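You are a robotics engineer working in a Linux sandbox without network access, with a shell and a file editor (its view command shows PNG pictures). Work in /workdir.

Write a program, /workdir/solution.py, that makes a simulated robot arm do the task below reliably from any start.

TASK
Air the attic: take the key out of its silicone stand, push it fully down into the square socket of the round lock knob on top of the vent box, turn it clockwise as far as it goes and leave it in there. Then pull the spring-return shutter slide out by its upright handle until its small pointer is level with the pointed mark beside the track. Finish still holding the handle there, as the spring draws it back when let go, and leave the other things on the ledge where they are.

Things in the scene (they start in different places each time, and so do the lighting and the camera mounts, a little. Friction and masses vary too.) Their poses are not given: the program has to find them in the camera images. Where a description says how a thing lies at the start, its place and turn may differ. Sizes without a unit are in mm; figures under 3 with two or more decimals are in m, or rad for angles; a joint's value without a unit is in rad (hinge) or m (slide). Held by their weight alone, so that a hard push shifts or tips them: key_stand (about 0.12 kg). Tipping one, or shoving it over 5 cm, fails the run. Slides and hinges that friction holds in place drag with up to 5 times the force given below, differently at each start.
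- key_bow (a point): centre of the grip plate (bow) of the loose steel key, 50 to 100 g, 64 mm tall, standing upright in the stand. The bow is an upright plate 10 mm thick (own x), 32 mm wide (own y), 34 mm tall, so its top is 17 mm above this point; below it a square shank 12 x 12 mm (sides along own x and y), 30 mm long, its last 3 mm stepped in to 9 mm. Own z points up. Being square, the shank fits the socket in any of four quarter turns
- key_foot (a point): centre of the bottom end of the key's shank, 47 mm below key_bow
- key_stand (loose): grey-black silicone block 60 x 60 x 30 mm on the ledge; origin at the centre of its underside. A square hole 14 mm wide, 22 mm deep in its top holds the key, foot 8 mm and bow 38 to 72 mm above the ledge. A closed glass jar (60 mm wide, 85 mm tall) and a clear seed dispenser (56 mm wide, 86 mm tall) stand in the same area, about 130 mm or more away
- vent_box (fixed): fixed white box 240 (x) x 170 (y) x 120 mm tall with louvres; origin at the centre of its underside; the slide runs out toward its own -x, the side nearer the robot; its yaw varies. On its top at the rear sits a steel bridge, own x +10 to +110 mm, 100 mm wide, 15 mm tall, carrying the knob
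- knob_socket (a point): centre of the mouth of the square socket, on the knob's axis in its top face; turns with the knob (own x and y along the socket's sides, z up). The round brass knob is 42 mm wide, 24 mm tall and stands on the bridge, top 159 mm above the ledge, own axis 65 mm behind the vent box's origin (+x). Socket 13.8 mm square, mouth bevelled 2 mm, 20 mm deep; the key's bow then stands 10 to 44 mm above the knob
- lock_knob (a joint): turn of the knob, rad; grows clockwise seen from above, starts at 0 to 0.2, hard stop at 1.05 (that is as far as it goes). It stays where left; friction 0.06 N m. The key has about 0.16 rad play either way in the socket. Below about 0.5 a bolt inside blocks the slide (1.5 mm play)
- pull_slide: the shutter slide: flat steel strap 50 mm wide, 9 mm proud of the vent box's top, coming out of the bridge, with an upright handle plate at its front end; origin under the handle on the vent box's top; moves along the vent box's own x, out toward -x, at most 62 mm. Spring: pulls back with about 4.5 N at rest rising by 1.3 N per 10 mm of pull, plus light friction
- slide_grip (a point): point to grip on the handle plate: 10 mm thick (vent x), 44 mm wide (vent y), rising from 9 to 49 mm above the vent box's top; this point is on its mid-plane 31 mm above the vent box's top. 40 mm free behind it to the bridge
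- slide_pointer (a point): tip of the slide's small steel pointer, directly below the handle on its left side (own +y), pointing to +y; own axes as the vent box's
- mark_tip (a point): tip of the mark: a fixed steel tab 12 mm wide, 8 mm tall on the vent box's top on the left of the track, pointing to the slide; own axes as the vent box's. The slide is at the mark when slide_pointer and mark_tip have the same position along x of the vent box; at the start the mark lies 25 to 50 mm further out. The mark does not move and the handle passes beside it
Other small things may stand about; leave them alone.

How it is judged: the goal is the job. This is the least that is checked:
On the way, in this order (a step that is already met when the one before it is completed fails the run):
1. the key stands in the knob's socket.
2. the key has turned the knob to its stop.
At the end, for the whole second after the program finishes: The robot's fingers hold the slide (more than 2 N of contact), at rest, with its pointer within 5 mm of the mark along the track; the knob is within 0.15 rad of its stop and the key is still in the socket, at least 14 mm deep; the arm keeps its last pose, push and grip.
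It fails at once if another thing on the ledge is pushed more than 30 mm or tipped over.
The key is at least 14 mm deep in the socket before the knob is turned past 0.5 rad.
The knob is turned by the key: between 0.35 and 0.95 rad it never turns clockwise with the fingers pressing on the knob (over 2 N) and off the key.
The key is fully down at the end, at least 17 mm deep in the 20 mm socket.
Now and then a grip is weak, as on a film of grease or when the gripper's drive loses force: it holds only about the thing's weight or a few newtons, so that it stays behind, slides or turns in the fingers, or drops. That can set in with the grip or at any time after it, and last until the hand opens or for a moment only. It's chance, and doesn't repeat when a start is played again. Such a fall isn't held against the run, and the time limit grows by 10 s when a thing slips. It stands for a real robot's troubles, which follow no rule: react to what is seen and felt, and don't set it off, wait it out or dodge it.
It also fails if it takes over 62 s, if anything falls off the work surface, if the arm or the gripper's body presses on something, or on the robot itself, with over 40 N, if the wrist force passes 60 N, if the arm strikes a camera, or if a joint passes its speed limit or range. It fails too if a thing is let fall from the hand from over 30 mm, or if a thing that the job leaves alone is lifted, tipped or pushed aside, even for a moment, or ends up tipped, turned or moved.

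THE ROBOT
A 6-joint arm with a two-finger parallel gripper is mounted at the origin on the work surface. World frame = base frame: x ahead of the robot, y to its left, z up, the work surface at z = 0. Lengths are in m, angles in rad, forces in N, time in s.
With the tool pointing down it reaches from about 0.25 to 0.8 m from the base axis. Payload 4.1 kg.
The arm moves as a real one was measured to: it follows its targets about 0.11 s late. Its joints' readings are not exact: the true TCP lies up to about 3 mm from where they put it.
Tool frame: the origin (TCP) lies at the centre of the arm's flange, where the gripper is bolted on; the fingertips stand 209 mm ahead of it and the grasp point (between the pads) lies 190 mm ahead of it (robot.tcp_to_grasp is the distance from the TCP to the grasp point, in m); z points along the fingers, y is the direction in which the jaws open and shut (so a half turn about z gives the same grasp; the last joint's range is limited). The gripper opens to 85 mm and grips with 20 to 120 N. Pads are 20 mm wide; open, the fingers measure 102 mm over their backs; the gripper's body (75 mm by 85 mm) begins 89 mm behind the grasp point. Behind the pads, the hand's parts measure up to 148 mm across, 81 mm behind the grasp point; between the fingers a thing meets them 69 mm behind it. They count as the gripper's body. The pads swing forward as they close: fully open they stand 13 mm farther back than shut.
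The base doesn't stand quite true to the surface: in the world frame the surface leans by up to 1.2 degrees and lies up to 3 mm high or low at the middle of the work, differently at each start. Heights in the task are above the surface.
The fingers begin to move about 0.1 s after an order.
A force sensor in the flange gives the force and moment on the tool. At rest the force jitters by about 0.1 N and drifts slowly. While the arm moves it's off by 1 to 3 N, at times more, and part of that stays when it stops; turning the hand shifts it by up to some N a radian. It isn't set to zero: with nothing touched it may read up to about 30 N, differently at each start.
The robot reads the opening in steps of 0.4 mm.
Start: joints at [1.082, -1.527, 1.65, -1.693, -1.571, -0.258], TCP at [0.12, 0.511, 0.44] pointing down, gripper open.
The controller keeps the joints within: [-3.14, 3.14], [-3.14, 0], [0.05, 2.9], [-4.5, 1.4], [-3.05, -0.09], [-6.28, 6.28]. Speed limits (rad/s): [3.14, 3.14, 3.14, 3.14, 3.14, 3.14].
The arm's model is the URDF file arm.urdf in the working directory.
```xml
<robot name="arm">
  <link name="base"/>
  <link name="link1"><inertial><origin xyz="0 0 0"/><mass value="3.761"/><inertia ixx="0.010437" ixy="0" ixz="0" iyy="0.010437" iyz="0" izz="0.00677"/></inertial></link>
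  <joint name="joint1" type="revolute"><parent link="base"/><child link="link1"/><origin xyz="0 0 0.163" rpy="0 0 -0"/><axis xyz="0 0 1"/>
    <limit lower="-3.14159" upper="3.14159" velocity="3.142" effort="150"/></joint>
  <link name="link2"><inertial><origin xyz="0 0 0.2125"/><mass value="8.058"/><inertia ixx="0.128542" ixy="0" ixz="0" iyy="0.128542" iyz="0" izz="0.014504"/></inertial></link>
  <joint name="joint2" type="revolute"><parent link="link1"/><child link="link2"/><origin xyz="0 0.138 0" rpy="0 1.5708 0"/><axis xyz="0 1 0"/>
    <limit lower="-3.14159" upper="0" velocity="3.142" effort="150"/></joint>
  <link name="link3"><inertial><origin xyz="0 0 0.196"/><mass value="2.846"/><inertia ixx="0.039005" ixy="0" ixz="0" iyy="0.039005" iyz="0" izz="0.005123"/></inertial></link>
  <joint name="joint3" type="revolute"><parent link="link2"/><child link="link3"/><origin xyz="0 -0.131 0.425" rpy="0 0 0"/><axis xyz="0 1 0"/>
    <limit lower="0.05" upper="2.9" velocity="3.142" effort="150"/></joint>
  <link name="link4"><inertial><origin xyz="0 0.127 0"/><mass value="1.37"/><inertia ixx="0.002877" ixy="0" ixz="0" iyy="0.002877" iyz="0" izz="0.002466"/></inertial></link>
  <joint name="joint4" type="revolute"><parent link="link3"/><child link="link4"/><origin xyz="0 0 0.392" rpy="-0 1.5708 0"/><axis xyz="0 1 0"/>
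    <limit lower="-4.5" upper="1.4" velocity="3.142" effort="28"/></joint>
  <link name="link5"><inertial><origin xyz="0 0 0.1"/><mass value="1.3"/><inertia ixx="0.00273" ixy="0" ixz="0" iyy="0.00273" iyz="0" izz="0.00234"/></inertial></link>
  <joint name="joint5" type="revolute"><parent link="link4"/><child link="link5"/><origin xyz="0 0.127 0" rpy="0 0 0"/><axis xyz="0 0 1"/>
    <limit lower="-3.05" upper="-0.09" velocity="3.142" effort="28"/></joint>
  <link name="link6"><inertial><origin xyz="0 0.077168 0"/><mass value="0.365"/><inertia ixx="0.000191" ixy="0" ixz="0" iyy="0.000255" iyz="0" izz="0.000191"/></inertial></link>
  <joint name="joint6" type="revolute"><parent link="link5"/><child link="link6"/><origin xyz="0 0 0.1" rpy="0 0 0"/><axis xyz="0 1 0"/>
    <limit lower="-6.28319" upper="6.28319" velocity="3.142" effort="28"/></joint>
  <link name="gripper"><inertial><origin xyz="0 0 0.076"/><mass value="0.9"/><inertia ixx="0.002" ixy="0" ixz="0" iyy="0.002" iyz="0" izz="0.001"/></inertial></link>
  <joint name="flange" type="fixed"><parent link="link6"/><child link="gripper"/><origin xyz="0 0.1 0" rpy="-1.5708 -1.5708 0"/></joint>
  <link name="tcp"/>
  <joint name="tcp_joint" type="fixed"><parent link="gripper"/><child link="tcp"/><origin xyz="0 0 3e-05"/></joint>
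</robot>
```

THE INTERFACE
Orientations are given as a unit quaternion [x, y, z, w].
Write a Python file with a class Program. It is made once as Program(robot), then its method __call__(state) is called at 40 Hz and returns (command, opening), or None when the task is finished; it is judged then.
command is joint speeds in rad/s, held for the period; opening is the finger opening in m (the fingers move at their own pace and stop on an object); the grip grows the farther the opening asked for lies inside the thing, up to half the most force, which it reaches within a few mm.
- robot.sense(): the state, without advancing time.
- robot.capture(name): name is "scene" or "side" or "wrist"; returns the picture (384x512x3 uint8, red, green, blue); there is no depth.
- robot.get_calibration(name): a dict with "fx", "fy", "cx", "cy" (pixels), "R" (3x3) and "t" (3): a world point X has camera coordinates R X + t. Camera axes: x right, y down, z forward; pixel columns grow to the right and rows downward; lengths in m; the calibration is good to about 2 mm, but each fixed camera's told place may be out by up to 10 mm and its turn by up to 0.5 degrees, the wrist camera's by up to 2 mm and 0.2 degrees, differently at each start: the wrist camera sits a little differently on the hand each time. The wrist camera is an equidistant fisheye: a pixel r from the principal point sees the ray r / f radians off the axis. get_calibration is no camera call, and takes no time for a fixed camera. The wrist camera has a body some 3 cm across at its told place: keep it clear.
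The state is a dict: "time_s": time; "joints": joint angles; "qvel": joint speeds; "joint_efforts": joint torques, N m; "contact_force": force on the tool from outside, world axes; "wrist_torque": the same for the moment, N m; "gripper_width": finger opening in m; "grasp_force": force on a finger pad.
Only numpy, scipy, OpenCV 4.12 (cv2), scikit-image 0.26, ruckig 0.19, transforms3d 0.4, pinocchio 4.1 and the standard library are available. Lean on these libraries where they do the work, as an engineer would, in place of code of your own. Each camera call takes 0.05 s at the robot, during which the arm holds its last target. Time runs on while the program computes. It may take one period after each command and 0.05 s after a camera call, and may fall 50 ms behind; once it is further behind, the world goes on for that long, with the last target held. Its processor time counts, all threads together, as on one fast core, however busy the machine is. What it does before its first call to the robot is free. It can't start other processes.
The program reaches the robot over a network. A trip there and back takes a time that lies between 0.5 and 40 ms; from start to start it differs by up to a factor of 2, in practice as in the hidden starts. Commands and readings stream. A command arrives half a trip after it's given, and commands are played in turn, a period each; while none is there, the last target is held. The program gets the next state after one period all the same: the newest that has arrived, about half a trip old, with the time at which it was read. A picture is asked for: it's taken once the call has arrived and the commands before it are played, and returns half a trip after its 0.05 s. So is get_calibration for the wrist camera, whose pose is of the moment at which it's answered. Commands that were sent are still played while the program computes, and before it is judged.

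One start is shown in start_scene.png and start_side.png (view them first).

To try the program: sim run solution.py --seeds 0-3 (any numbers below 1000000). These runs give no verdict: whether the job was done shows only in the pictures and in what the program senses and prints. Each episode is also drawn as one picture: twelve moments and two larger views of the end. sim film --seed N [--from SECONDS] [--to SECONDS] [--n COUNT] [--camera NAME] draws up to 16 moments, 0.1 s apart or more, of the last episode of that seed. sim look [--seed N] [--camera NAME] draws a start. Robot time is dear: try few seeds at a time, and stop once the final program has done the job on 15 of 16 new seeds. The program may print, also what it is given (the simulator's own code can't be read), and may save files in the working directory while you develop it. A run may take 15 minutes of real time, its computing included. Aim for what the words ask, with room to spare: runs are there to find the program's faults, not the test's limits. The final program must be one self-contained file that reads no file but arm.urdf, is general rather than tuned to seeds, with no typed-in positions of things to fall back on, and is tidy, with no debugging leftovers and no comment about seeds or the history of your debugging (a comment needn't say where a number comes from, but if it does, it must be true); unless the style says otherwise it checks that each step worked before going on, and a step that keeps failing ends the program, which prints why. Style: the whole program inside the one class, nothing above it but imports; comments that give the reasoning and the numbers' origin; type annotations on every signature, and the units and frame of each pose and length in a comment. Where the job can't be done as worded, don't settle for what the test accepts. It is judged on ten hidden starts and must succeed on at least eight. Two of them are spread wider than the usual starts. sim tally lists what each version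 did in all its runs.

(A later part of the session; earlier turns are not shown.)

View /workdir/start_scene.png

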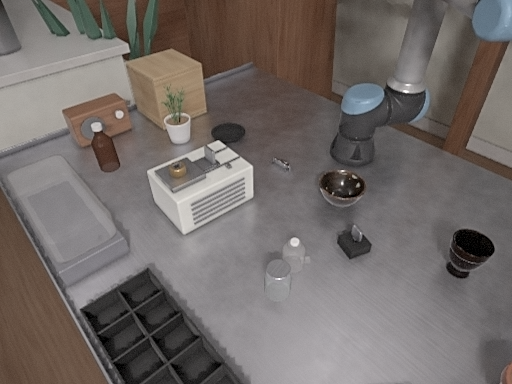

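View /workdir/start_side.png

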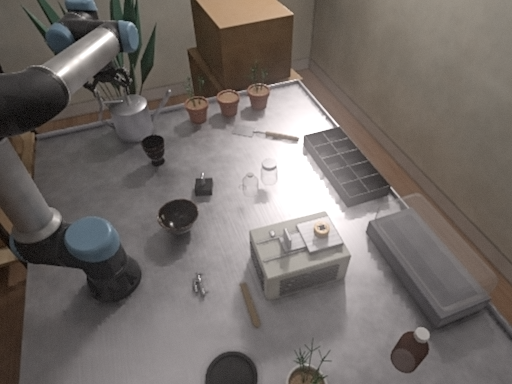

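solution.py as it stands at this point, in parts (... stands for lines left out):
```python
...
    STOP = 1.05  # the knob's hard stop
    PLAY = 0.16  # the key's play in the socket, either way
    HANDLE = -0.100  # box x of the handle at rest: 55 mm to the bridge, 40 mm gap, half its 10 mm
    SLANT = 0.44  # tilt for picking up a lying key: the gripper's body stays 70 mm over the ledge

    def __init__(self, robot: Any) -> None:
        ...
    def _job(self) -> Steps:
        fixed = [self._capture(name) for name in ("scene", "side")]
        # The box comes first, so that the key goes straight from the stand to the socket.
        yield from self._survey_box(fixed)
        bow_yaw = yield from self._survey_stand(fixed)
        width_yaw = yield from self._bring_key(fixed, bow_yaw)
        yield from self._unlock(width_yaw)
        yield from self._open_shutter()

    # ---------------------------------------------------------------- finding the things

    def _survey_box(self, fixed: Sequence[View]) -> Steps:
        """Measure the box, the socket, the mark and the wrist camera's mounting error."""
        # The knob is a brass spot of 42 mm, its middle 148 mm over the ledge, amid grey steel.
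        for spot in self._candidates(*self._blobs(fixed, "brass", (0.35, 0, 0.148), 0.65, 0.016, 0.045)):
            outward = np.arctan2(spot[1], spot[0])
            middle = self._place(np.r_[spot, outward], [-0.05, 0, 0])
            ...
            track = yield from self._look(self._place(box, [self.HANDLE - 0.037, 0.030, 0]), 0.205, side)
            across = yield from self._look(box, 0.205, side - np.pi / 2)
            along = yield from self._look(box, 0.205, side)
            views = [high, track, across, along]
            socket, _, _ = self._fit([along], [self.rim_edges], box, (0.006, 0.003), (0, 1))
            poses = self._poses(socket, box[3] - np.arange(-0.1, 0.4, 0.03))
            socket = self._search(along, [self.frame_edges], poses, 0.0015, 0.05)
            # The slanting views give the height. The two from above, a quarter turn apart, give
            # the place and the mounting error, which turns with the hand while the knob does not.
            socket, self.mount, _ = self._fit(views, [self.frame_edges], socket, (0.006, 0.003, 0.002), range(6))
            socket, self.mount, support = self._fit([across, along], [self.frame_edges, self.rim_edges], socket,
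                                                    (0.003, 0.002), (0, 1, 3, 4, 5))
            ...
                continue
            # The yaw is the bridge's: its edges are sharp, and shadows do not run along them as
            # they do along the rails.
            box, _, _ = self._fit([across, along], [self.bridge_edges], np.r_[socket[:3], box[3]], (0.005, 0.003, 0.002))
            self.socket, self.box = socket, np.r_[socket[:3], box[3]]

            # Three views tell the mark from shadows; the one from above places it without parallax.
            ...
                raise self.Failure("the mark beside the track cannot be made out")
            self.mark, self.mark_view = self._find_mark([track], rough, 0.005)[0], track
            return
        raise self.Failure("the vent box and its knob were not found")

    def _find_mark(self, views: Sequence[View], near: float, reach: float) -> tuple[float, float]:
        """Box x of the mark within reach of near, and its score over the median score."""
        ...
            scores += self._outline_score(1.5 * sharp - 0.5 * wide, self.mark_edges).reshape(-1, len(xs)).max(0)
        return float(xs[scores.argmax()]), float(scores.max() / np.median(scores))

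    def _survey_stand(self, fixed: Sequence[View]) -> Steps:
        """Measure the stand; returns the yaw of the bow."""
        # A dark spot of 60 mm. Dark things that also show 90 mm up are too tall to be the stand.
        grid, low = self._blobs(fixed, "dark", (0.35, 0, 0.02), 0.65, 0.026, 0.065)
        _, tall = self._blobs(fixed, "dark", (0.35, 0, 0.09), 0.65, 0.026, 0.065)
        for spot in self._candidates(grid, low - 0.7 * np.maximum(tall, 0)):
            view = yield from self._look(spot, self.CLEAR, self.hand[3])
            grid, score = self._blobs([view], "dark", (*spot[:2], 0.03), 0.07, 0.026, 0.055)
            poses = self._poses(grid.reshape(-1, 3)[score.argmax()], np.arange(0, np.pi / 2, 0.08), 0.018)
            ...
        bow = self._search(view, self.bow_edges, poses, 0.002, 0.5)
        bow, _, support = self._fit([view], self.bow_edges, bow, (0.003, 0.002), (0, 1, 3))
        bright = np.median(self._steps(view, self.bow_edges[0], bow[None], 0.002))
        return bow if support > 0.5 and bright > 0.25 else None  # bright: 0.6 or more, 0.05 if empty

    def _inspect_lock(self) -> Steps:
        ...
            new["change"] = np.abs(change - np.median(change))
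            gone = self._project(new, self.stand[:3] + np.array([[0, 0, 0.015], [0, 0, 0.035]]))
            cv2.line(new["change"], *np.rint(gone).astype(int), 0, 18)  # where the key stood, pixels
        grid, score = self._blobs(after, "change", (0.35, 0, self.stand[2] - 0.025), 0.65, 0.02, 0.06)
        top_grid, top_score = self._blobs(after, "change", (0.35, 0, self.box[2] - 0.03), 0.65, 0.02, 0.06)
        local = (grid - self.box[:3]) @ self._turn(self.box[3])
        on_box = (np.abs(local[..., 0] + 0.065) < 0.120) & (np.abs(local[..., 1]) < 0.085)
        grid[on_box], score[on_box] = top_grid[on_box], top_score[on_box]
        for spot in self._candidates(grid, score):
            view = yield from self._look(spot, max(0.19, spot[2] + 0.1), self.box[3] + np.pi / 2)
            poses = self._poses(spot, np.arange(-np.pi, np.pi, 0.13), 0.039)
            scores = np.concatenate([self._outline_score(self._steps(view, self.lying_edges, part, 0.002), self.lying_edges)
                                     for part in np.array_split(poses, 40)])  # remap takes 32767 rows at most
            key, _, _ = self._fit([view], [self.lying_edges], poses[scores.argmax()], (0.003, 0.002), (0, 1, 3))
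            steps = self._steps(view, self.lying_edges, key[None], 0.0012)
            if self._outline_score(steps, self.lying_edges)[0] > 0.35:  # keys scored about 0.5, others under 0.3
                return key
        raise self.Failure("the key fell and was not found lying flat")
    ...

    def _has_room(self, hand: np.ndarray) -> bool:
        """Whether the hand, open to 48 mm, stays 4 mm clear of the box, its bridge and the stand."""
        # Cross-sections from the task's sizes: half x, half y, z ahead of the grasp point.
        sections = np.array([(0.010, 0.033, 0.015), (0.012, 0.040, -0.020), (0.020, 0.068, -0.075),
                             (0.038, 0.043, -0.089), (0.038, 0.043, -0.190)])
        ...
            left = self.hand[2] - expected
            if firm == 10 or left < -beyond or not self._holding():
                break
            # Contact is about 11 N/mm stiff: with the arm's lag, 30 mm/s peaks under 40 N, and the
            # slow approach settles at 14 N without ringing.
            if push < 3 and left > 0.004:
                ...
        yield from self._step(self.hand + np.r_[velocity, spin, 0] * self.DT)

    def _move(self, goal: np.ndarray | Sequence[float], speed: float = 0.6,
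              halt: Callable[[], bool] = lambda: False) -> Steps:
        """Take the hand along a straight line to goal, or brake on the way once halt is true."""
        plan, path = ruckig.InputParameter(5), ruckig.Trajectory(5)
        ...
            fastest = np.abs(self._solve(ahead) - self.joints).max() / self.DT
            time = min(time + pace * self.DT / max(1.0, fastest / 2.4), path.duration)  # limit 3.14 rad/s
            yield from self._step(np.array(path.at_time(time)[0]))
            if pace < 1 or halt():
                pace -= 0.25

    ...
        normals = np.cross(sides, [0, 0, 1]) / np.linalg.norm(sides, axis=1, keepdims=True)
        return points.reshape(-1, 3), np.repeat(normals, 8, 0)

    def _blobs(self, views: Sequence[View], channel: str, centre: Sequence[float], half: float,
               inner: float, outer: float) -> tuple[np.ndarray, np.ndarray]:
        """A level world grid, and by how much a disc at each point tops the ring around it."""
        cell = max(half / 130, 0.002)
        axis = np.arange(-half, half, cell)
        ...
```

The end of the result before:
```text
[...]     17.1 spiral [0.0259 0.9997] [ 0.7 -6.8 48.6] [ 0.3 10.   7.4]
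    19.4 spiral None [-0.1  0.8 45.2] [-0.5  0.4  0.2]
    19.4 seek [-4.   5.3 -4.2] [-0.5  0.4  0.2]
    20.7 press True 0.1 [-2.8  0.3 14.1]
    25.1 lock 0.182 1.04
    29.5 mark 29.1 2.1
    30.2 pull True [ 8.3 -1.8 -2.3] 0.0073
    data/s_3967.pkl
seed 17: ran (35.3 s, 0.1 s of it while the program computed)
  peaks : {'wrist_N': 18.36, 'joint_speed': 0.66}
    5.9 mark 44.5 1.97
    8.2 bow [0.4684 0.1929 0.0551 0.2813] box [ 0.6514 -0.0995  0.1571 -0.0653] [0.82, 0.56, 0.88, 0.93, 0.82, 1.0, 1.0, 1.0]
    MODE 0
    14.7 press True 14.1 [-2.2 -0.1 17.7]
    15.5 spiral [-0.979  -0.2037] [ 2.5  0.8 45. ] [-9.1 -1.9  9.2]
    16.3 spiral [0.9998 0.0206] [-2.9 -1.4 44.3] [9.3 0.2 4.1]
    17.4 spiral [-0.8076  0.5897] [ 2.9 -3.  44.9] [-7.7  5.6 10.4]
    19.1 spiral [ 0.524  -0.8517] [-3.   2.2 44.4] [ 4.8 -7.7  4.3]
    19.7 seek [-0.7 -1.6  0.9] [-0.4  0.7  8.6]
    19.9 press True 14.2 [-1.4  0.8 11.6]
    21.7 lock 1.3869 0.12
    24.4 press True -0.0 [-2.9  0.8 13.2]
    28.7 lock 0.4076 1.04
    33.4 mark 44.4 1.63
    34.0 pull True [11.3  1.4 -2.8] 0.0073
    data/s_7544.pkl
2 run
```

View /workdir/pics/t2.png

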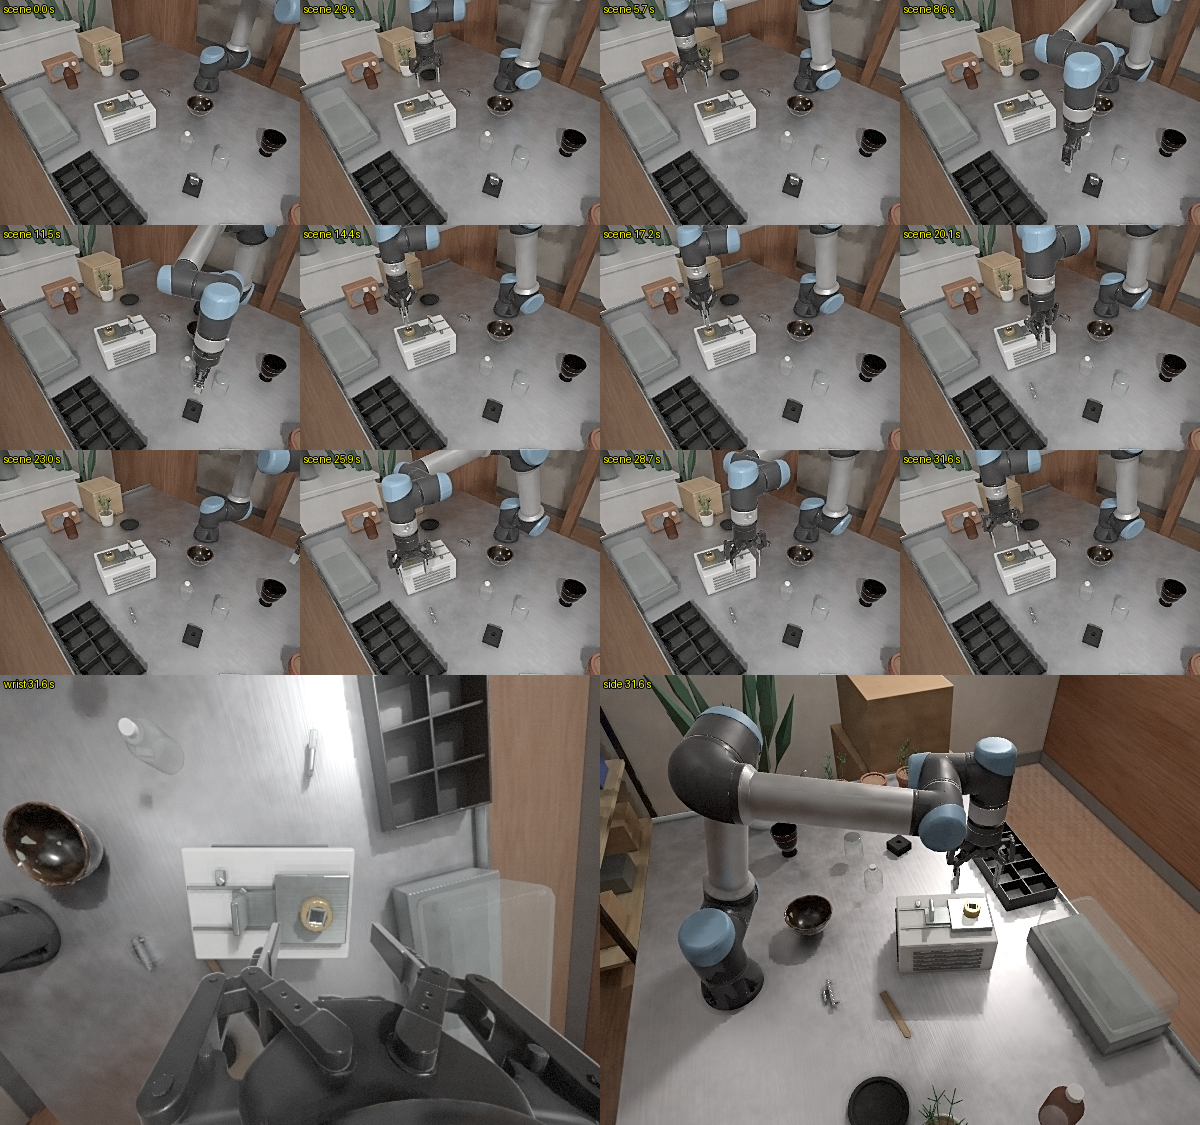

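```bash
cd /workdir; python3 - <<'E'
s=open('solution.py').read()
def rep(a,b):
    global s
    assert s.count(a)==1,(a,s.count(a)); s=s.replace(a,b)
def between(a,b,new):
    global s
    i=s.index(a); j=s.index(b,i); s=s[:i]+new+s[j:]
rep("""        yield from self._survey_box(fixed)
        bow_yaw = yield from self._survey_stand(fixed)
""","""        around_box = yield from self._survey_box(fixed)
        bow_yaw = yield from self._survey_stand(fixed, around_box)
""")
rep("        yield from self._open_shutter()\n",'''        yield from self._open_shutter()
        print(f"Done: knob at {self.box[3] - self.socket[3]:.2f} rad, slide held at the mark, "
              f"{1000 * (self.HANDLE - self.mark):.0f} mm out.")
''')
rep('''"""Measure the box, the socket, the mark and the wrist camera's mounting error."""''','''"""Measure box, socket, mark and the wrist camera's mounting error; returns the widest view."""''')
rep('self._blobs(fixed, "brass", (0.35, 0, 0.148), 0.65, 0.016, 0.045)','self._scan(fixed, "brass", 0.148, 0.016, 0.045)')
rep("            return\n        raise self.Failure(\"the vent box","            return high\n        raise self.Failure(\"the vent box")
between("    def _survey_stand(","            view = yield from self._look(spot, self.CLEAR",'''    def _survey_stand(self, fixed: Sequence[View], around_box: View) -> Steps:
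        """Measure the stand; returns the yaw of the bow."""
        # A dark spot of 60 mm. Dark things that also show 90 mm up are too tall to be the stand.
        # The box hides a strip of the ledge from the side camera; there the wrist's view stands in.
        scores = []
        for pair in (fixed, [fixed[0], around_box]):
            grid, low = self._scan(pair, "dark", 0.02, 0.026, 0.065)
            scores.append(low - 0.7 * np.maximum(self._scan(pair, "dark", 0.09, 0.026, 0.065)[1], 0))
        for spot in self._candidates(grid, np.maximum(*scores)):
''')
rep('self._blobs(after, "change", (0.35, 0, self.stand[2] - 0.025), 0.65, 0.02, 0.06)','self._scan(after, "change", self.stand[2] - 0.025, 0.02, 0.06)  # on the ledge')
rep('self._blobs(after, "change", (0.35, 0, self.box[2] - 0.03), 0.65, 0.02, 0.06)','self._scan(after, "change", self.box[2] - 0.03, 0.02, 0.06)  # on the box')
rep("    def _blobs(self,",'''    def _scan(self, views: Sequence[View], channel: str, height: float,
              inner: float, outer: float) -> tuple[np.ndarray, np.ndarray]:
        """_blobs at a world z, over a square of 1.3 m that takes in the room ahead of the arm."""
        return self._blobs(views, channel, (0.35, 0, height), 0.65, inner, outer)

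    def _blobs(self,''')
rep('''"""A level world grid, and by how much a disc at each point tops the ring around it."""''','''"""A level world grid, and how far a disc of radius inner tops the ring of radius outer on it."""''')
rep("""        return bow if support > 0.5 and bright > 0.25 else None  # bright: 0.6 or more, 0.05 if empty""",
"""        if support < 0.5 or bright < 0.25:  # a bow is 0.6 or more over the silicone, an empty hole 0.05
            return None
        # The stand's yaw is the surer one, and the key can turn that far in its hole.
        return np.r_[bow[:3], self._nearest(self.stand[3], np.pi / 2, bow[3])]""")
rep("stays 70 mm over the ledge","stays 80 mm over the ledge")
rep("# Cross-sections from the task's sizes:","# Tool frame. Cross-sections estimated from the task's sizes:")
rep("30 mm/s peaks under 40 N","30 mm/s would peak near 40 N")
rep("halt: Callable[[], bool] = lambda: False","halt: Callable[[], bool] | None = None")
rep("if pace < 1 or halt():","if pace < 1 or (halt is not None and halt()):")
rep("""            box, _, _ = self._fit([across, along], [self.bridge_edges], np.r_[socket[:3], box[3]], (0.005, 0.003, 0.002))
""","""            box[:3] = socket[:3]
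            box, _, _ = self._fit([across, along], [self.bridge_edges], box, (0.005, 0.003, 0.002))
""")
rep("""            views = [high, track, across, along]
""","")
rep("socket, self.mount, _ = self._fit(views, [self.frame_edges], socket, (0.006, 0.003, 0.002), range(6))","""socket, self.mount, _ = self._fit([high, track, across, along], [self.frame_edges], socket,
                                              (0.006, 0.003, 0.002), range(6))""")
rep("""            scores = np.concatenate([self._outline_score(self._steps(view, self.lying_edges, part, 0.002), self.lying_edges)
                                     for part in np.array_split(poses, 40)])  # remap takes 32767 rows at most
""","""            parts = np.array_split(poses, 40)  # OpenCV's remap takes 32767 rows at most
            scores = np.concatenate([self._outline_score(self._steps(view, outline, part, 0.002), outline)
                                     for part in parts])
""")
rep("""        for spot in self._candidates(grid, score):
            view = yield from self._look(spot, max(""","""        outline = self.lying_edges
        for spot in self._candidates(grid, score):
            view = yield from self._look(spot, max(""")
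rep("self._fit([view], [self.lying_edges], poses","self._fit([view], [outline], poses")
rep("self._steps(view, self.lying_edges, key[None]","self._steps(view, outline, key[None]")
rep("self._outline_score(steps, self.lying_edges)[0]","self._outline_score(steps, outline)[0]")
open('solution.py','w').write(s)
E
awk 'length>120{print FILENAME": "FNR}' solution.py; sed -n 1,480p solution.py
```

```text
from typing import Any, Callable, Generator, Sequence

import cv2
import numpy as np
import pinocchio as pin
import ruckig
from scipy.optimize import least_squares


class Program:
    """Put the key in the lock, turn it, pull the shutter slide to its mark and hold it there.

    The fixed cameras only say where to look; everything is measured with the wrist camera from
    straight above, so that the arm's own error is the same when measuring and when acting.

    Units are m, rad, N and s unless a comment says mm or pixels.
    - hand: [x, y, z, yaw, tilt]. The grasp point in the world frame, the heading of the tool's
      x axis (the camera's side), and a tilt about the jaw axis: 0 is straight down, and a
      positive tilt lowers the camera's side.
    - pose: [x, y, z, yaw] of a thing in the world frame. The box's pose has the vent box's axes
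      and its origin in the socket's mouth; the stand's origin is the centre of its top face.
    - edges: (channel, points, outward normals, polarity) in a thing's own frame. Polarity is +1
      if the channel is higher outside, -1 if inside, 0 if the light decides.
    """

    class Failure(Exception):
        """A step that keeps failing. Its text is printed and the program ends."""

    Steps = Generator[np.ndarray, None, Any]  # yields the joint speeds, once a period
    View = dict[str, Any]  # a picture's channels with its calibration
    Edges = tuple[str, np.ndarray, np.ndarray, int]

    DT = 0.025  # the 40 Hz period
    SETTLE = 0.25  # twice the arm's 0.11 s lag, and a network trip
    TRIES = 4
    CLEAR = 0.255  # world z of the grasp point in transit: the key's foot is 45 mm over the knob
    AJAR = 0.036  # opening for the 10 mm plates; the rear finger fits the 40 mm behind the handle
    RAISE = 0.004  # grip above the bow's centre: the fingertips stay 12 mm over the knob
    BOW_SEATED = 0.027  # bow's centre over the socket's mouth: 47 mm to the foot less 20 mm depth
    STOP = 1.05  # the knob's hard stop
    PLAY = 0.16  # the key's play in the socket, either way
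    HANDLE = -0.100  # box x of the handle at rest: 55 mm to the bridge, 40 mm gap, half its 10 mm
    SLANT = 0.44  # tilt for picking up a lying key: the gripper's body stays 80 mm over the ledge

    def __init__(self, robot: Any) -> None:
        cv2.setNumThreads(1)  # the time of all threads counts
        self.robot = robot
        self.model = pin.buildModelFromUrdf("arm.urdf")
        self.data = self.model.createData()
        self.tcp = self.model.getFrameId("tcp")

        # Box frame. Top, bridge and knob are from the task's sizes (the top 2 mm lower, as its
        # edges are rounded); the rails, the socket's 23 mm steel frame and the outline of the
        # mark (mm, about its own axis) were measured in wrist pictures.
        ring = np.c_[np.cos(np.arange(32) * np.pi / 16), np.sin(np.arange(32) * np.pi / 16), np.zeros(32)]
        self.bridge_edges = ("colour", *self._rectangle((-0.005, 0, -0.024), (0.050, 0.050), 10), 0)
        self.box_edges = [("colour", *self._rectangle((-0.065, 0, -0.041), (0.120, 0.085), 16), 0), self.bridge_edges,
                          ("colour", *self._rectangle((-0.148, 0, -0.036), (0.030, 0.032), 8, (1, 3)), 0)]
        self.rim_edges = ("brass", 0.021 * ring - [0, 0, 0.002], ring, -1)
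        self.frame_edges = ("brass", *self._rectangle((0, 0, 0), (0.0115, 0.0115), 9), 1)
        self.mark_edges = ("colour", *self._polygon([(0, 35), (6, 41), (6, 56), (-6, 56), (-6, 41)], -0.031), 0)
        # Stand frame.
        self.stand_edges = ("light", *self._rectangle((0, 0, 0), (0.030, 0.030), 12), 1)
        # About the bow's centre: upright, with its rounded top 3 mm under the task's 17 mm, and
        # lying flat (mm), with x pointing away from the foot and its contact shadow all round.
        self.bow_edges = [("dark", *self._rectangle((0, 0, 0.014), (0.005, 0.016), 10, (0, 2), 0.7), 1),
                          ("dark", *self._rectangle((0, 0, 0.014), (0.005, 0.016), 4, (1, 3), 0.4), 1)]
        lying = [(16, -15), (16, 15), (-16, 15), (-16, 6), (-45, 6), (-45, -6), (-16, -6), (-16, -15)]
        self.lying_edges = ("dark", *self._polygon(lying, 0.003), 1)

        self.box = self.socket = self.stand = np.zeros(4)  # poses, set by the surveys
        self.mark, self.mark_view = 0.0, {}  # box x of the mark and the view from above it, likewise
        self.mount = np.zeros(2)  # error of the wrist camera's told place, tool x and y
        self.zero = np.zeros(6)  # force and moment that the sensor reads untouched, world axes
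        self.opening = 0.085
        self.state = robot.sense()
        self.joints = np.array(self.state["joints"])  # the targets, as commanded so far
        tool, wrist = self._tool(self.joints), robot.get_calibration("wrist")
        self.hand = np.r_[self._grasp_point(), np.arctan2(tool[1, 0], tool[0, 0]), 0.0]  # as commanded
        self.home = self.hand.copy()
        self.eye = tool[:3, :3].T @ (-wrist["R"].T @ wrist["t"] - tool[:3, 3])  # camera, tool frame
        self.steps = self._job()

    def __call__(self, state: dict[str, Any]) -> tuple[np.ndarray, float] | None:
        self.state = state
        try:
            return next(self.steps), self.opening
        except StopIteration:
            return None
        except self.Failure as failure:
            print(f"Gave up at {state['time_s']:.1f} s: {failure}.")
            return None

    def _job(self) -> Steps:
        fixed = [self._capture(name) for name in ("scene", "side")]
        # The box comes first, so that the key goes straight from the stand to the socket.
        around_box = yield from self._survey_box(fixed)
        bow_yaw = yield from self._survey_stand(fixed, around_box)
        width_yaw = yield from self._bring_key(fixed, bow_yaw)
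        yield from self._unlock(width_yaw)
        yield from self._open_shutter()
        print(f"Done: knob at {self.box[3] - self.socket[3]:.2f} rad, slide held at the mark, "
              f"{1000 * (self.HANDLE - self.mark):.0f} mm out.")

    # ---------------------------------------------------------------- finding the things

    def _survey_box(self, fixed: Sequence[View]) -> Steps:
        """Measure box, socket, mark and the wrist camera's mounting error; returns the widest view."""
        # The knob is a brass spot of 42 mm, its middle 148 mm over the ledge, amid grey steel.
        for spot in self._candidates(*self._scan(fixed, "brass", 0.148, 0.016, 0.045)):
            outward = np.arctan2(spot[1], spot[0])
            middle = self._place(np.r_[spot, outward], [-0.05, 0, 0])
            high = yield from self._look(middle, 0.33, outward + np.pi / 2)  # the whole top in view
            grid, score = self._blobs([high], "brass", (*spot[:2], 0.155), 0.08, 0.020, 0.040)
            # The slide's side is the one nearer the robot, which leaves half a turn to search.
            poses = self._poses(grid.reshape(-1, 3)[score.argmax()], outward + np.arange(-1.6, 1.6, 0.02))
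            box = self._search(high, self.box_edges, poses, 0.004, 0.1)
            box, _, support = self._fit([high], [*self.box_edges, self.rim_edges], box, (0.007, 0.004, 0.003))
            if score.max() < 0.02 or support < 0.35:  # on the box these came out over 0.04 and 0.6
                continue

            # At z 0.205 the fingertips are about 30 mm over the handle, the box's highest part.
            side = box[3] + np.pi / 2
            track = yield from self._look(self._place(box, [self.HANDLE - 0.037, 0.030, 0]), 0.205, side)
            across = yield from self._look(box, 0.205, side - np.pi / 2)
            along = yield from self._look(box, 0.205, side)
            socket, _, _ = self._fit([along], [self.rim_edges], box, (0.006, 0.003), (0, 1))
            poses = self._poses(socket, box[3] - np.arange(-0.1, 0.4, 0.03))
            socket = self._search(along, [self.frame_edges], poses, 0.0015, 0.05)
            # The slanting views give the height. The two from above, a quarter turn apart, give
            # the place and the mounting error, which turns with the hand while the knob does not.
            socket, self.mount, _ = self._fit([high, track, across, along], [self.frame_edges], socket,
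                                              (0.006, 0.003, 0.002), range(6))
            socket, self.mount, support = self._fit([across, along], [self.frame_edges, self.rim_edges], socket,
                                                    (0.003, 0.002), (0, 1, 3, 4, 5))
            if support < 0.5 or np.abs(self.mount).max() > 0.005:
                self.mount = np.zeros(2)
                continue
            # The yaw is the bridge's: its edges are sharp, and shadows do not run along them as
            # they do along the rails.
            box[:3] = socket[:3]
            box, _, _ = self._fit([across, along], [self.bridge_edges], box, (0.005, 0.003, 0.002))
            self.socket, self.box = socket, np.r_[socket[:3], box[3]]

            # Three views tell the mark from shadows; the one from above places it without parallax.
            # It lies 25 to 50 mm out, and the slide's travel ends at 62 mm.
            rough, clarity = self._find_mark([high, track, along], self.HANDLE - 0.039, 0.023)
            if clarity < 1.6:  # real marks scored over 3
                raise self.Failure("the mark beside the track cannot be made out")
            self.mark, self.mark_view = self._find_mark([track], rough, 0.005)[0], track
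            return high
        raise self.Failure("the vent box and its knob were not found")

    def _find_mark(self, views: Sequence[View], near: float, reach: float) -> tuple[float, float]:
        """Box x of the mark within reach of near, and its score over the median score."""
        xs = near + np.arange(-reach, reach, 0.0003)
        local = np.stack(np.meshgrid(xs, np.linspace(-0.002, 0.002, 5), 0), -1).reshape(-1, 3)
        poses = np.c_[self._place(self.box, local), np.full(len(local), self.box[3])]
        scores = np.zeros(len(xs))
        for view in views:
            # A soft edge, such as a shadow's, grows threefold over the wider gap and so cancels.
            sharp, wide = (self._steps(view, self.mark_edges, poses, gap) for gap in (0.0007, 0.0021))
            scores += self._outline_score(1.5 * sharp - 0.5 * wide, self.mark_edges).reshape(-1, len(xs)).max(0)
        return float(xs[scores.argmax()]), float(scores.max() / np.median(scores))

    def _survey_stand(self, fixed: Sequence[View], around_box: View) -> Steps:
        """Measure the stand; returns the yaw of the bow."""
        # A dark spot of 60 mm. Dark things that also show 90 mm up are too tall to be the stand.
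        # The box hides a strip of the ledge from the side camera; there the wrist's view stands in.
        scores = []
        for pair in (fixed, [fixed[0], around_box]):
            grid, low = self._scan(pair, "dark", 0.02, 0.026, 0.065)
            scores.append(low - 0.7 * np.maximum(self._scan(pair, "dark", 0.09, 0.026, 0.065)[1], 0))
        for spot in self._candidates(grid, np.maximum(*scores)):
            view = yield from self._look(spot, self.CLEAR, self.hand[3])
            grid, score = self._blobs([view], "dark", (*spot[:2], 0.03), 0.07, 0.026, 0.055)
            poses = self._poses(grid.reshape(-1, 3)[score.argmax()], np.arange(0, np.pi / 2, 0.08), 0.018)
            stand = self._search(view, [self.stand_edges], poses, 0.003, 0.5)
            stand, _, support = self._fit([view], [self.stand_edges], stand, (0.008, 0.004, 0.003))
            # The stand gave a support over 0.9, round things about 0.5 at most. As the height
            # follows from the size in the picture, it also rules out squares of another size.
            if support > 0.7 and abs(stand[2] - 0.03) < 0.02:
                self.stand = stand
                poses = self._poses(stand + [0, 0, 0.025, 0], np.arange(0, np.pi, 0.04))
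                return self._search(view, self.bow_edges, poses, 0.002, 0.5)[3]
        raise self.Failure("the key's stand was not found")

    def _inspect_stand(self, bow_yaw: float) -> Steps:
        """Returns the pose of the bow's centre, or None if the stand is empty."""
        yaw = self._nearest(bow_yaw + np.pi / 2, np.pi, self.box[3] + np.pi / 2)
        view = yield from self._look(self.stand, 0.17, yaw)  # fingertips 150 mm up, over the jar
        poses = self._poses(self.stand, self.stand[3] + np.arange(-0.2, 0.21, 0.1), 0.012)
        stand = self._search(view, [self.stand_edges], poses, 0.003, 0.5)
        stand, _, support = self._fit([view], [self.stand_edges], stand, (0.005, 0.003))
        if support > 0.6:
            self.stand = stand
        poses = self._poses(self.stand + [0, 0, 0.025, 0], np.arange(0, np.pi, 0.05), 0.003)  # 55 mm less 30
        bow = self._search(view, self.bow_edges, poses, 0.002, 0.5)
        bow, _, support = self._fit([view], self.bow_edges, bow, (0.003, 0.002), (0, 1, 3))
        bright = np.median(self._steps(view, self.bow_edges[0], bow[None], 0.002))
        if support < 0.5 or bright < 0.25:  # a bow is 0.6 or more over the silicone, an empty hole 0.05
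            return None
        # The stand's yaw is the surer one, and the key can turn that far in its hole.
        return np.r_[bow[:3], self._nearest(self.stand[3], np.pi / 2, bow[3])]

    def _inspect_lock(self) -> Steps:
        """Update the socket's yaw; returns the yaw of the key's width, or None if there is no key."""
        view = yield from self._look(self.box, self.CLEAR, self.hand[3])
        # The knob's whole travel is under a quarter turn, so the square frame tells its angle.
        poses = self._poses(self.socket, self.box[3] - np.arange(-0.2, 1.3, 0.02))
        self.socket = self._search(view, [self.frame_edges], poses, 0.0015, 0.05)
        # Seen from above, the bow covers the brass ring at two opposite places.
        angles = np.arange(0, np.pi, 0.03)
        rays = np.c_[np.cos(angles), np.sin(angles), np.zeros_like(angles)]
        ring = self.socket[:3] + rays[:, None] * np.array([-0.018, -0.016, 0.016, 0.018])[:, None]
        brass = self._read(view["brass"], self._project(view, ring)).mean(1)
        covered = np.clip(1 - brass / np.percentile(brass, 70), 0, 1)
        if covered.max() < 0.55:  # seen: 0.35 at most without the key, 0.75 or more with it
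            return None
        return float(np.angle(np.sum(covered ** 2 * np.exp(2j * angles))) / 2)

    def _find_fallen_key(self, before: Sequence[View]) -> Steps:
        """Returns the pose of the centre of the bow of a key that lies flat."""
        # With the arm back at its start, even the shadows are as in the first pictures.
        self.opening = 0.085
        yield from self._move([*self.hand[:2], self.CLEAR, *self.hand[3:]], 0.4)
        yield from self._move(self.home)
        yield from self._wait(self.SETTLE)
        after = [self._capture(name) for name in ("scene", "side")]
< truncated lines 230-231 >
...    change = cv2.GaussianBlur(new["dark"] - old["dark"], (0, 0), 1.0)
            new["change"] = np.abs(change - np.median(change))
            gone = self._project(new, self.stand[:3] + np.array([[0, 0, 0.015], [0, 0, 0.035]]))
            cv2.line(new["change"], *np.rint(gone).astype(int), 0, 18)  # where the key stood, pixels
        grid, score = self._scan(after, "change", self.stand[2] - 0.025, 0.02, 0.06)  # on the ledge
        top_grid, top_score = self._scan(after, "change", self.box[2] - 0.03, 0.02, 0.06)  # on the box
        local = (grid - self.box[:3]) @ self._turn(self.box[3])
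        on_box = (np.abs(local[..., 0] + 0.065) < 0.120) & (np.abs(local[..., 1]) < 0.085)
        grid[on_box], score[on_box] = top_grid[on_box], top_score[on_box]
        outline = self.lying_edges
        for spot in self._candidates(grid, score):
            view = yield from self._look(spot, max(0.19, spot[2] + 0.1), self.box[3] + np.pi / 2)
            poses = self._poses(spot, np.arange(-np.pi, np.pi, 0.13), 0.039)
            parts = np.array_split(poses, 40)  # OpenCV's remap takes 32767 rows at most
            scores = np.concatenate([self._outline_score(self._steps(view, outline, part, 0.002), outline)
                                     for part in parts])
            key, _, _ = self._fit([view], [outline], poses[scores.argmax()], (0.003, 0.002), (0, 1, 3))
            steps = self._steps(view, outline, key[None], 0.0012)
            if self._outline_score(steps, outline)[0] > 0.35:  # keys scored about 0.5, others under 0.3
                return key
        raise self.Failure("the key fell and was not found lying flat")

    # ---------------------------------------------------------------- the key

    def _bring_key(self, fixed: Sequence[View], bow_yaw: float) -> Steps:
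        """Get the key into the socket.

        Returns None if the hand still holds it, fully seated, or else the yaw of its width.
        """
        for _ in range(self.TRIES):
            bow = yield from self._inspect_stand(bow_yaw)
            if bow is not None:
                if not (yield from self._take_key(bow)):
                    print("The grip on the key was weak; taking it again.")
                    continue
                yaw = self._nearest(self.socket[3], np.pi / 2, self.box[3] + np.pi / 2)
                if (yield from self._insert_key(self._key_grip(yaw))):
                    return None
            else:
                print("The key has fallen; picking it up.")
                key = yield from self._find_fallen_key(fixed)
                seat = yield from self._take_fallen_key(key)
                if seat is not None:
                    yield from self._insert_key(seat)
            yield from self._let_go()
            if (width_yaw := (yield from self._inspect_lock())) is not None:
                return width_yaw
        raise self.Failure("the key could not be brought into the socket")

    def _key_grip(self, yaw: float) -> np.ndarray:
        """The hand that holds the key upright and fully down in the socket."""
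        return np.r_[self.socket[:2], self.socket[2] + self.BOW_SEATED + self.RAISE, yaw, 0]

    def _take_key(self, bow: np.ndarray) -> Steps:
        """Lift the key from the stand; returns False, with the hand open, if the grip was weak."""
        grip = np.r_[bow[:2], bow[2] + self.RAISE, self._nearest(bow[3] + np.pi / 2, np.pi, self.hand[3]), 0]
        self.opening = self.AJAR
        yield from self._move(self._above(grip, 0.065))
        yield from self._move(grip, 0.15)
        if (yield from self._grip()):
            # Slowly for the hole's 22 mm, so as not to jerk the light stand along.
            yield from self._move(self._above(grip, 0.03), 0.08, self._weak)
            yield from self._move(self._above(grip, self.CLEAR - grip[2]), halt=self._weak)
            if not self._weak():
                return True
            if self._holding():  # still over the hole: stand the key back in it
                yield from self._move(self._above(grip, min(0.03, self.hand[2] - grip[2])))
                yield from self._tare()
                yield from self._press(grip[2], 0.001)
        yield from self._let_go(grip[2] + 0.065)
        return False

    def _take_fallen_key(self, key: np.ndarray) -> Steps:
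        """Pick up a lying key; returns the hand that would seat it in the socket, or None."""
        # The jaws close on the bow's 32 mm width. Slanted towards the foot, the hand stands the
        # key up by swinging a quarter turn, and then still points a little downwards.
        grip = np.r_[self._place(key, [0.005, 0, 0.017]), self._nearest(key[3], 2 * np.pi, self.hand[3]), self.SLANT]
        if not self._has_room(grip):
            raise self.Failure("the key fell too close to the box or the stand for the hand to take it")
        self.opening = 0.048
        yield from self._move([*grip[:2], self.hand[2], *grip[3:]])
        yield from self._move(self._above(grip, 0.022), 0.2)
        # The bow is only 10 mm high, so the fingertips feel for the surface, and then make room
        # for the pads' forward swing.
        yield from self._tare()
        touched = yield from self._press(grip[2], 0.015)
        yield from self._move(self._above(self.hand, 0.0045))
        if not touched or not (yield from self._grip()) or self.state["gripper_width"] < 0.024:
            return None
        yield from self._move(self._above(self.hand, self.CLEAR + 0.02 - self.hand[2]), 0.4)
        # Pointing away from the robot, the swing needs only the arm's pitch joints. The bow's
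        # mid-plane is then 16 mm ahead of the grasp point, and its centre 5 mm below.
        yaw = self._nearest(self.socket[3], np.pi / 2, np.arctan2(self.socket[1], self.socket[0]))
        yield from self._move([*self.hand[:3], yaw, 0])
        place = self._place(np.r_[self.socket[:3], yaw], [-0.016, 0, self.BOW_SEATED + 0.005])
        return np.r_[place, yaw, self.SLANT - np.pi / 2]

    def _has_room(self, hand: np.ndarray) -> bool:
        """Whether the hand, open to 48 mm, stays 4 mm clear of the box, its bridge and the stand."""
        # Tool frame. Cross-sections estimated from the task's sizes: half x, half y, z ahead of the grasp point.
        sections = np.array([(0.010, 0.033, 0.015), (0.012, 0.040, -0.020), (0.020, 0.068, -0.075),
                             (0.038, 0.043, -0.089), (0.038, 0.043, -0.190)])
        sizes = np.linspace(sections[:-1], sections[1:], 6).reshape(-1, 3)
        points = np.vstack([sizes * [x, y, 1] for x in (-1, 0, 1) for y in (-1, 0, 1)])
        camera = self.eye - [0, 0, self.robot.tcp_to_grasp] + 0.02 * np.vstack([np.eye(3), -np.eye(3)])
        points = np.vstack([points, camera]) @ self._attitude(hand).T + hand[:3]
        # Each solid: the pose of its frame, the centre of its top in that frame, its half sizes.
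        solids = [(self.box, (-0.065, 0, -0.039), (0.120, 0.085)), (self.box, (-0.005, 0, -0.024), (0.050, 0.050)),
                  (self.box, (0, 0, 0), (0.021, 0.021)), (self.box, (self.HANDLE, 0, 0.010), (0.005, 0.022)),
                  (self.stand, (0, 0, 0), (0.030, 0.030))]
        for pose, top, half in solids:
            local = (points - pose[:3]) @ self._turn(pose[3]) - top
            if np.any((local[:, 2] < 0) & np.all(np.abs(local[:, :2]) < np.add(half, 0.004), 1)):
                return False
        return True

    def _insert_key(self, seat: np.ndarray) -> Steps:
        """Push the held key down to the hand pose seat; returns whether it is firmly there.

        On False the key is gone or is in the socket in an unknown grip, and the hand may open.
        """
        # The foot comes in 40 mm over the knob and feels its way from there, as the key may have
        # slid down in the fingers by up to the bow's 34 mm.
        yield from self._move(self._above(seat, 0.060))
        yield from self._tare()
        firm = yield from self._press(seat[2], 0.007)
        if firm and self._grasp_point()[2] > seat[2] + 0.012:  # the rim stops it 15 to 20 mm high
            yield from self._seek_socket()
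            firm = yield from self._press(seat[2], 0.007)
        return firm and self._grasp_point()[2] < seat[2] + 0.005 and not self._weak()

    def _seek_socket(self) -> Steps:
        """Work a key that has stopped high into the socket.

        A wall on its side means that the foot is in the mouth, whose centre lies back from that
        wall. Walls again and again mean that the key had slid down in the fingers and is in.
        """
        level = self._grasp_point()[2]
        for _ in range(self.TRIES):
            away = yield from self._spiral(level)
            if away is None:
                return
            # About 3 mm of lag and spring, then most of the foot's 2.4 mm play.
            yield from self._move(self.hand + np.r_[0.0045 * away, 0, 0, 0], 0.02)
            yield from self._wait(self.SETTLE)

    def _spiral(self, level: float) -> Steps:
        """Spiral outwards, bearing lightly, until the hand sinks below world z level.

        Returns None then or on a weak grip, or the world xy direction away from a wall that is met.
        """
        centre, angle = self.hand[:2], 0.0
        growth = 0.0025 / (2 * np.pi)  # 2.5 mm a turn, under the 2.9 mm that play and bevel catch
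        for _ in range(round(10 / self.DT)):
            force = self._wrench()[:3]
            if self._grasp_point()[2] < level - 0.005 or self._weak():
                return None
            if (sideways := np.linalg.norm(force[:2])) > 9:  # more than friction and sensor error
                return force[:2] / sideways
            if growth * angle > 0.009:
                break
            if force[2] > 3:  # over the hole it goes straight down; elsewhere on at 12 mm/s
                angle += 0.012 * self.DT / (growth * np.hypot(1, angle))
            place = centre + growth * angle * np.array([np.cos(angle), np.sin(angle)])
            sink = 0.0007 * (7 - force[2]) * self.DT  # settles at 7 N
            yield from self._step(np.r_[place, self.hand[2] - sink, self.hand[3:]])
        raise self.Failure("the key does not go into the socket")

    def _unlock(self, width_yaw: float | None) -> Steps:
        """Turn the knob to its stop and leave the key in it; width_yaw is None if it is in hand."""
        for _ in range(self.TRIES):
            if width_yaw is None or (yield from self._regrip_key(width_yaw)):
                yield from self._turn_key()
            yield from self._let_go()
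            width_yaw = yield from self._inspect_lock()
            if width_yaw is None:
                raise self.Failure("the key is no longer in the socket")
            if self.box[3] - self.socket[3] > self.STOP - 0.07:  # pictures tell it to about 0.03
                return
            print("The knob is short of its stop; turning it again.")
        raise self.Failure("the knob does not turn to its stop")

    def _regrip_key(self, width_yaw: float) -> Steps:
        """Grip the key in the socket and push it down; returns whether it is firmly seated."""
        yaw = self._nearest(self.socket[3], np.pi / 2, width_yaw)
        seat = self._key_grip(self._nearest(yaw, np.pi, self.box[3] + 1.0))
        self.opening = self.AJAR
        yield from self._move([*seat[:2], self.CLEAR, *seat[3:]])
        yield from self._move(seat, 0.15)
        yield from self._tare()
        return (yield from self._grip()) and (yield from self._press(seat[2], 0.007))

    def _turn_key(self) -> Steps:
        # Hand yaw at which the key, having used up its play, brings the knob to the stop.
        end = self._nearest(self.socket[3], np.pi / 2, self.hand[3]) - self.socket[3] + self.box[3]
        end -= self.STOP + self.PLAY
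        while self.hand[3] > end and not self._weak():
            yield from self._glide(self._give(), -0.8)
        # The grip is a spring of about 3 N m/rad, and the moment's zero moves by up to 1 N m/rad as
        # the hand turns. So the stop is a rise from the last low, larger than the knob's friction
        # (0.3 N m at most), and 0.35 rad more is enough to reach it.
        low = np.inf
        while self.hand[3] > end - 0.35 and self._wrench()[5] < low + 0.35 and not self._weak():
            low = min(low, self._wrench()[5])
            yield from self._glide(self._give(), -0.3)
        yield from self._wait(0.15)
        # Unwind that spring, by less than the key's whole play, so that the knob stays.
        yield from self._move(self.hand + [0, 0, 0, 0.22, 0])

    # ---------------------------------------------------------------- the slide

    def _open_shutter(self) -> Steps:
        # The pads take the handle by its faces, so the rear one pulls it without need of friction.
        # 34 mm over the box's top leaves the fingertips 6 mm over the strap.
        rest = np.r_[self._place(self.box, [self.HANDLE, 0, -0.005]), self.box[3] + np.pi / 2, 0]
        self.opening = self.AJAR
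        yield from self._move([*rest[:2], self.CLEAR, *rest[3:]])
        yield from self._move(rest, 0.2)
        for _ in range(self.TRIES):
            yield from self._tare()
            if (yield from self._grip()) and (yield from self._pull()):
                return
            print("The slide is not held at the mark; gripping it again.")
            yield from self._move(rest, 0.06)  # led back, so that it does not snap shut
            self.opening = self.AJAR
            yield from self._wait(0.4)
        raise self.Failure("the slide cannot be pulled to the mark and held")

    def _pull(self) -> Steps:
        """Pull the gripped handle out; returns whether it is held at the mark, at rest."""
        out = -self._turn(self.box[3])[:, 0]
        if not (yield from self._draw(out)):
            return False
        # With the hand beside it, the mark is seen once more, in other shadows.
        yield from self._wait(self.SETTLE)
        self.mark, _ = self._find_mark([self.mark_view, self._capture("wrist")], self.mark, 0.005)
        if not (yield from self._draw(out)):
            return False
        yield from self._wait(0.5)
        # The spring's pull, 7.7 N or more here, shows that the slide has come along.
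        left = (self._place(self.box, [self.mark, 0, 0]) - self._grasp_point()) @ out
        return not self._weak() and -self._wrench()[:3] @ out > 3 and abs(left) < 0.003

    def _draw(self, out: np.ndarray) -> Steps:
        """Move along the world direction out to the mark; returns False if grip or slide fail."""
        # The pointer is under the handle, midway between the pads. Arm and fingers were seen to
        # give by about 1.5 mm under the spring.
        rest, goal = (self._place(self.box, [x, 0, 0]) for x in (self.HANDLE, self.mark - 0.0015))
        while abs(left := (goal - self.hand[:3]) @ out) > 1e-4:
            if self._weak() or -self._wrench()[:3] @ out > 25:  # the spring gives 13 N at most
```

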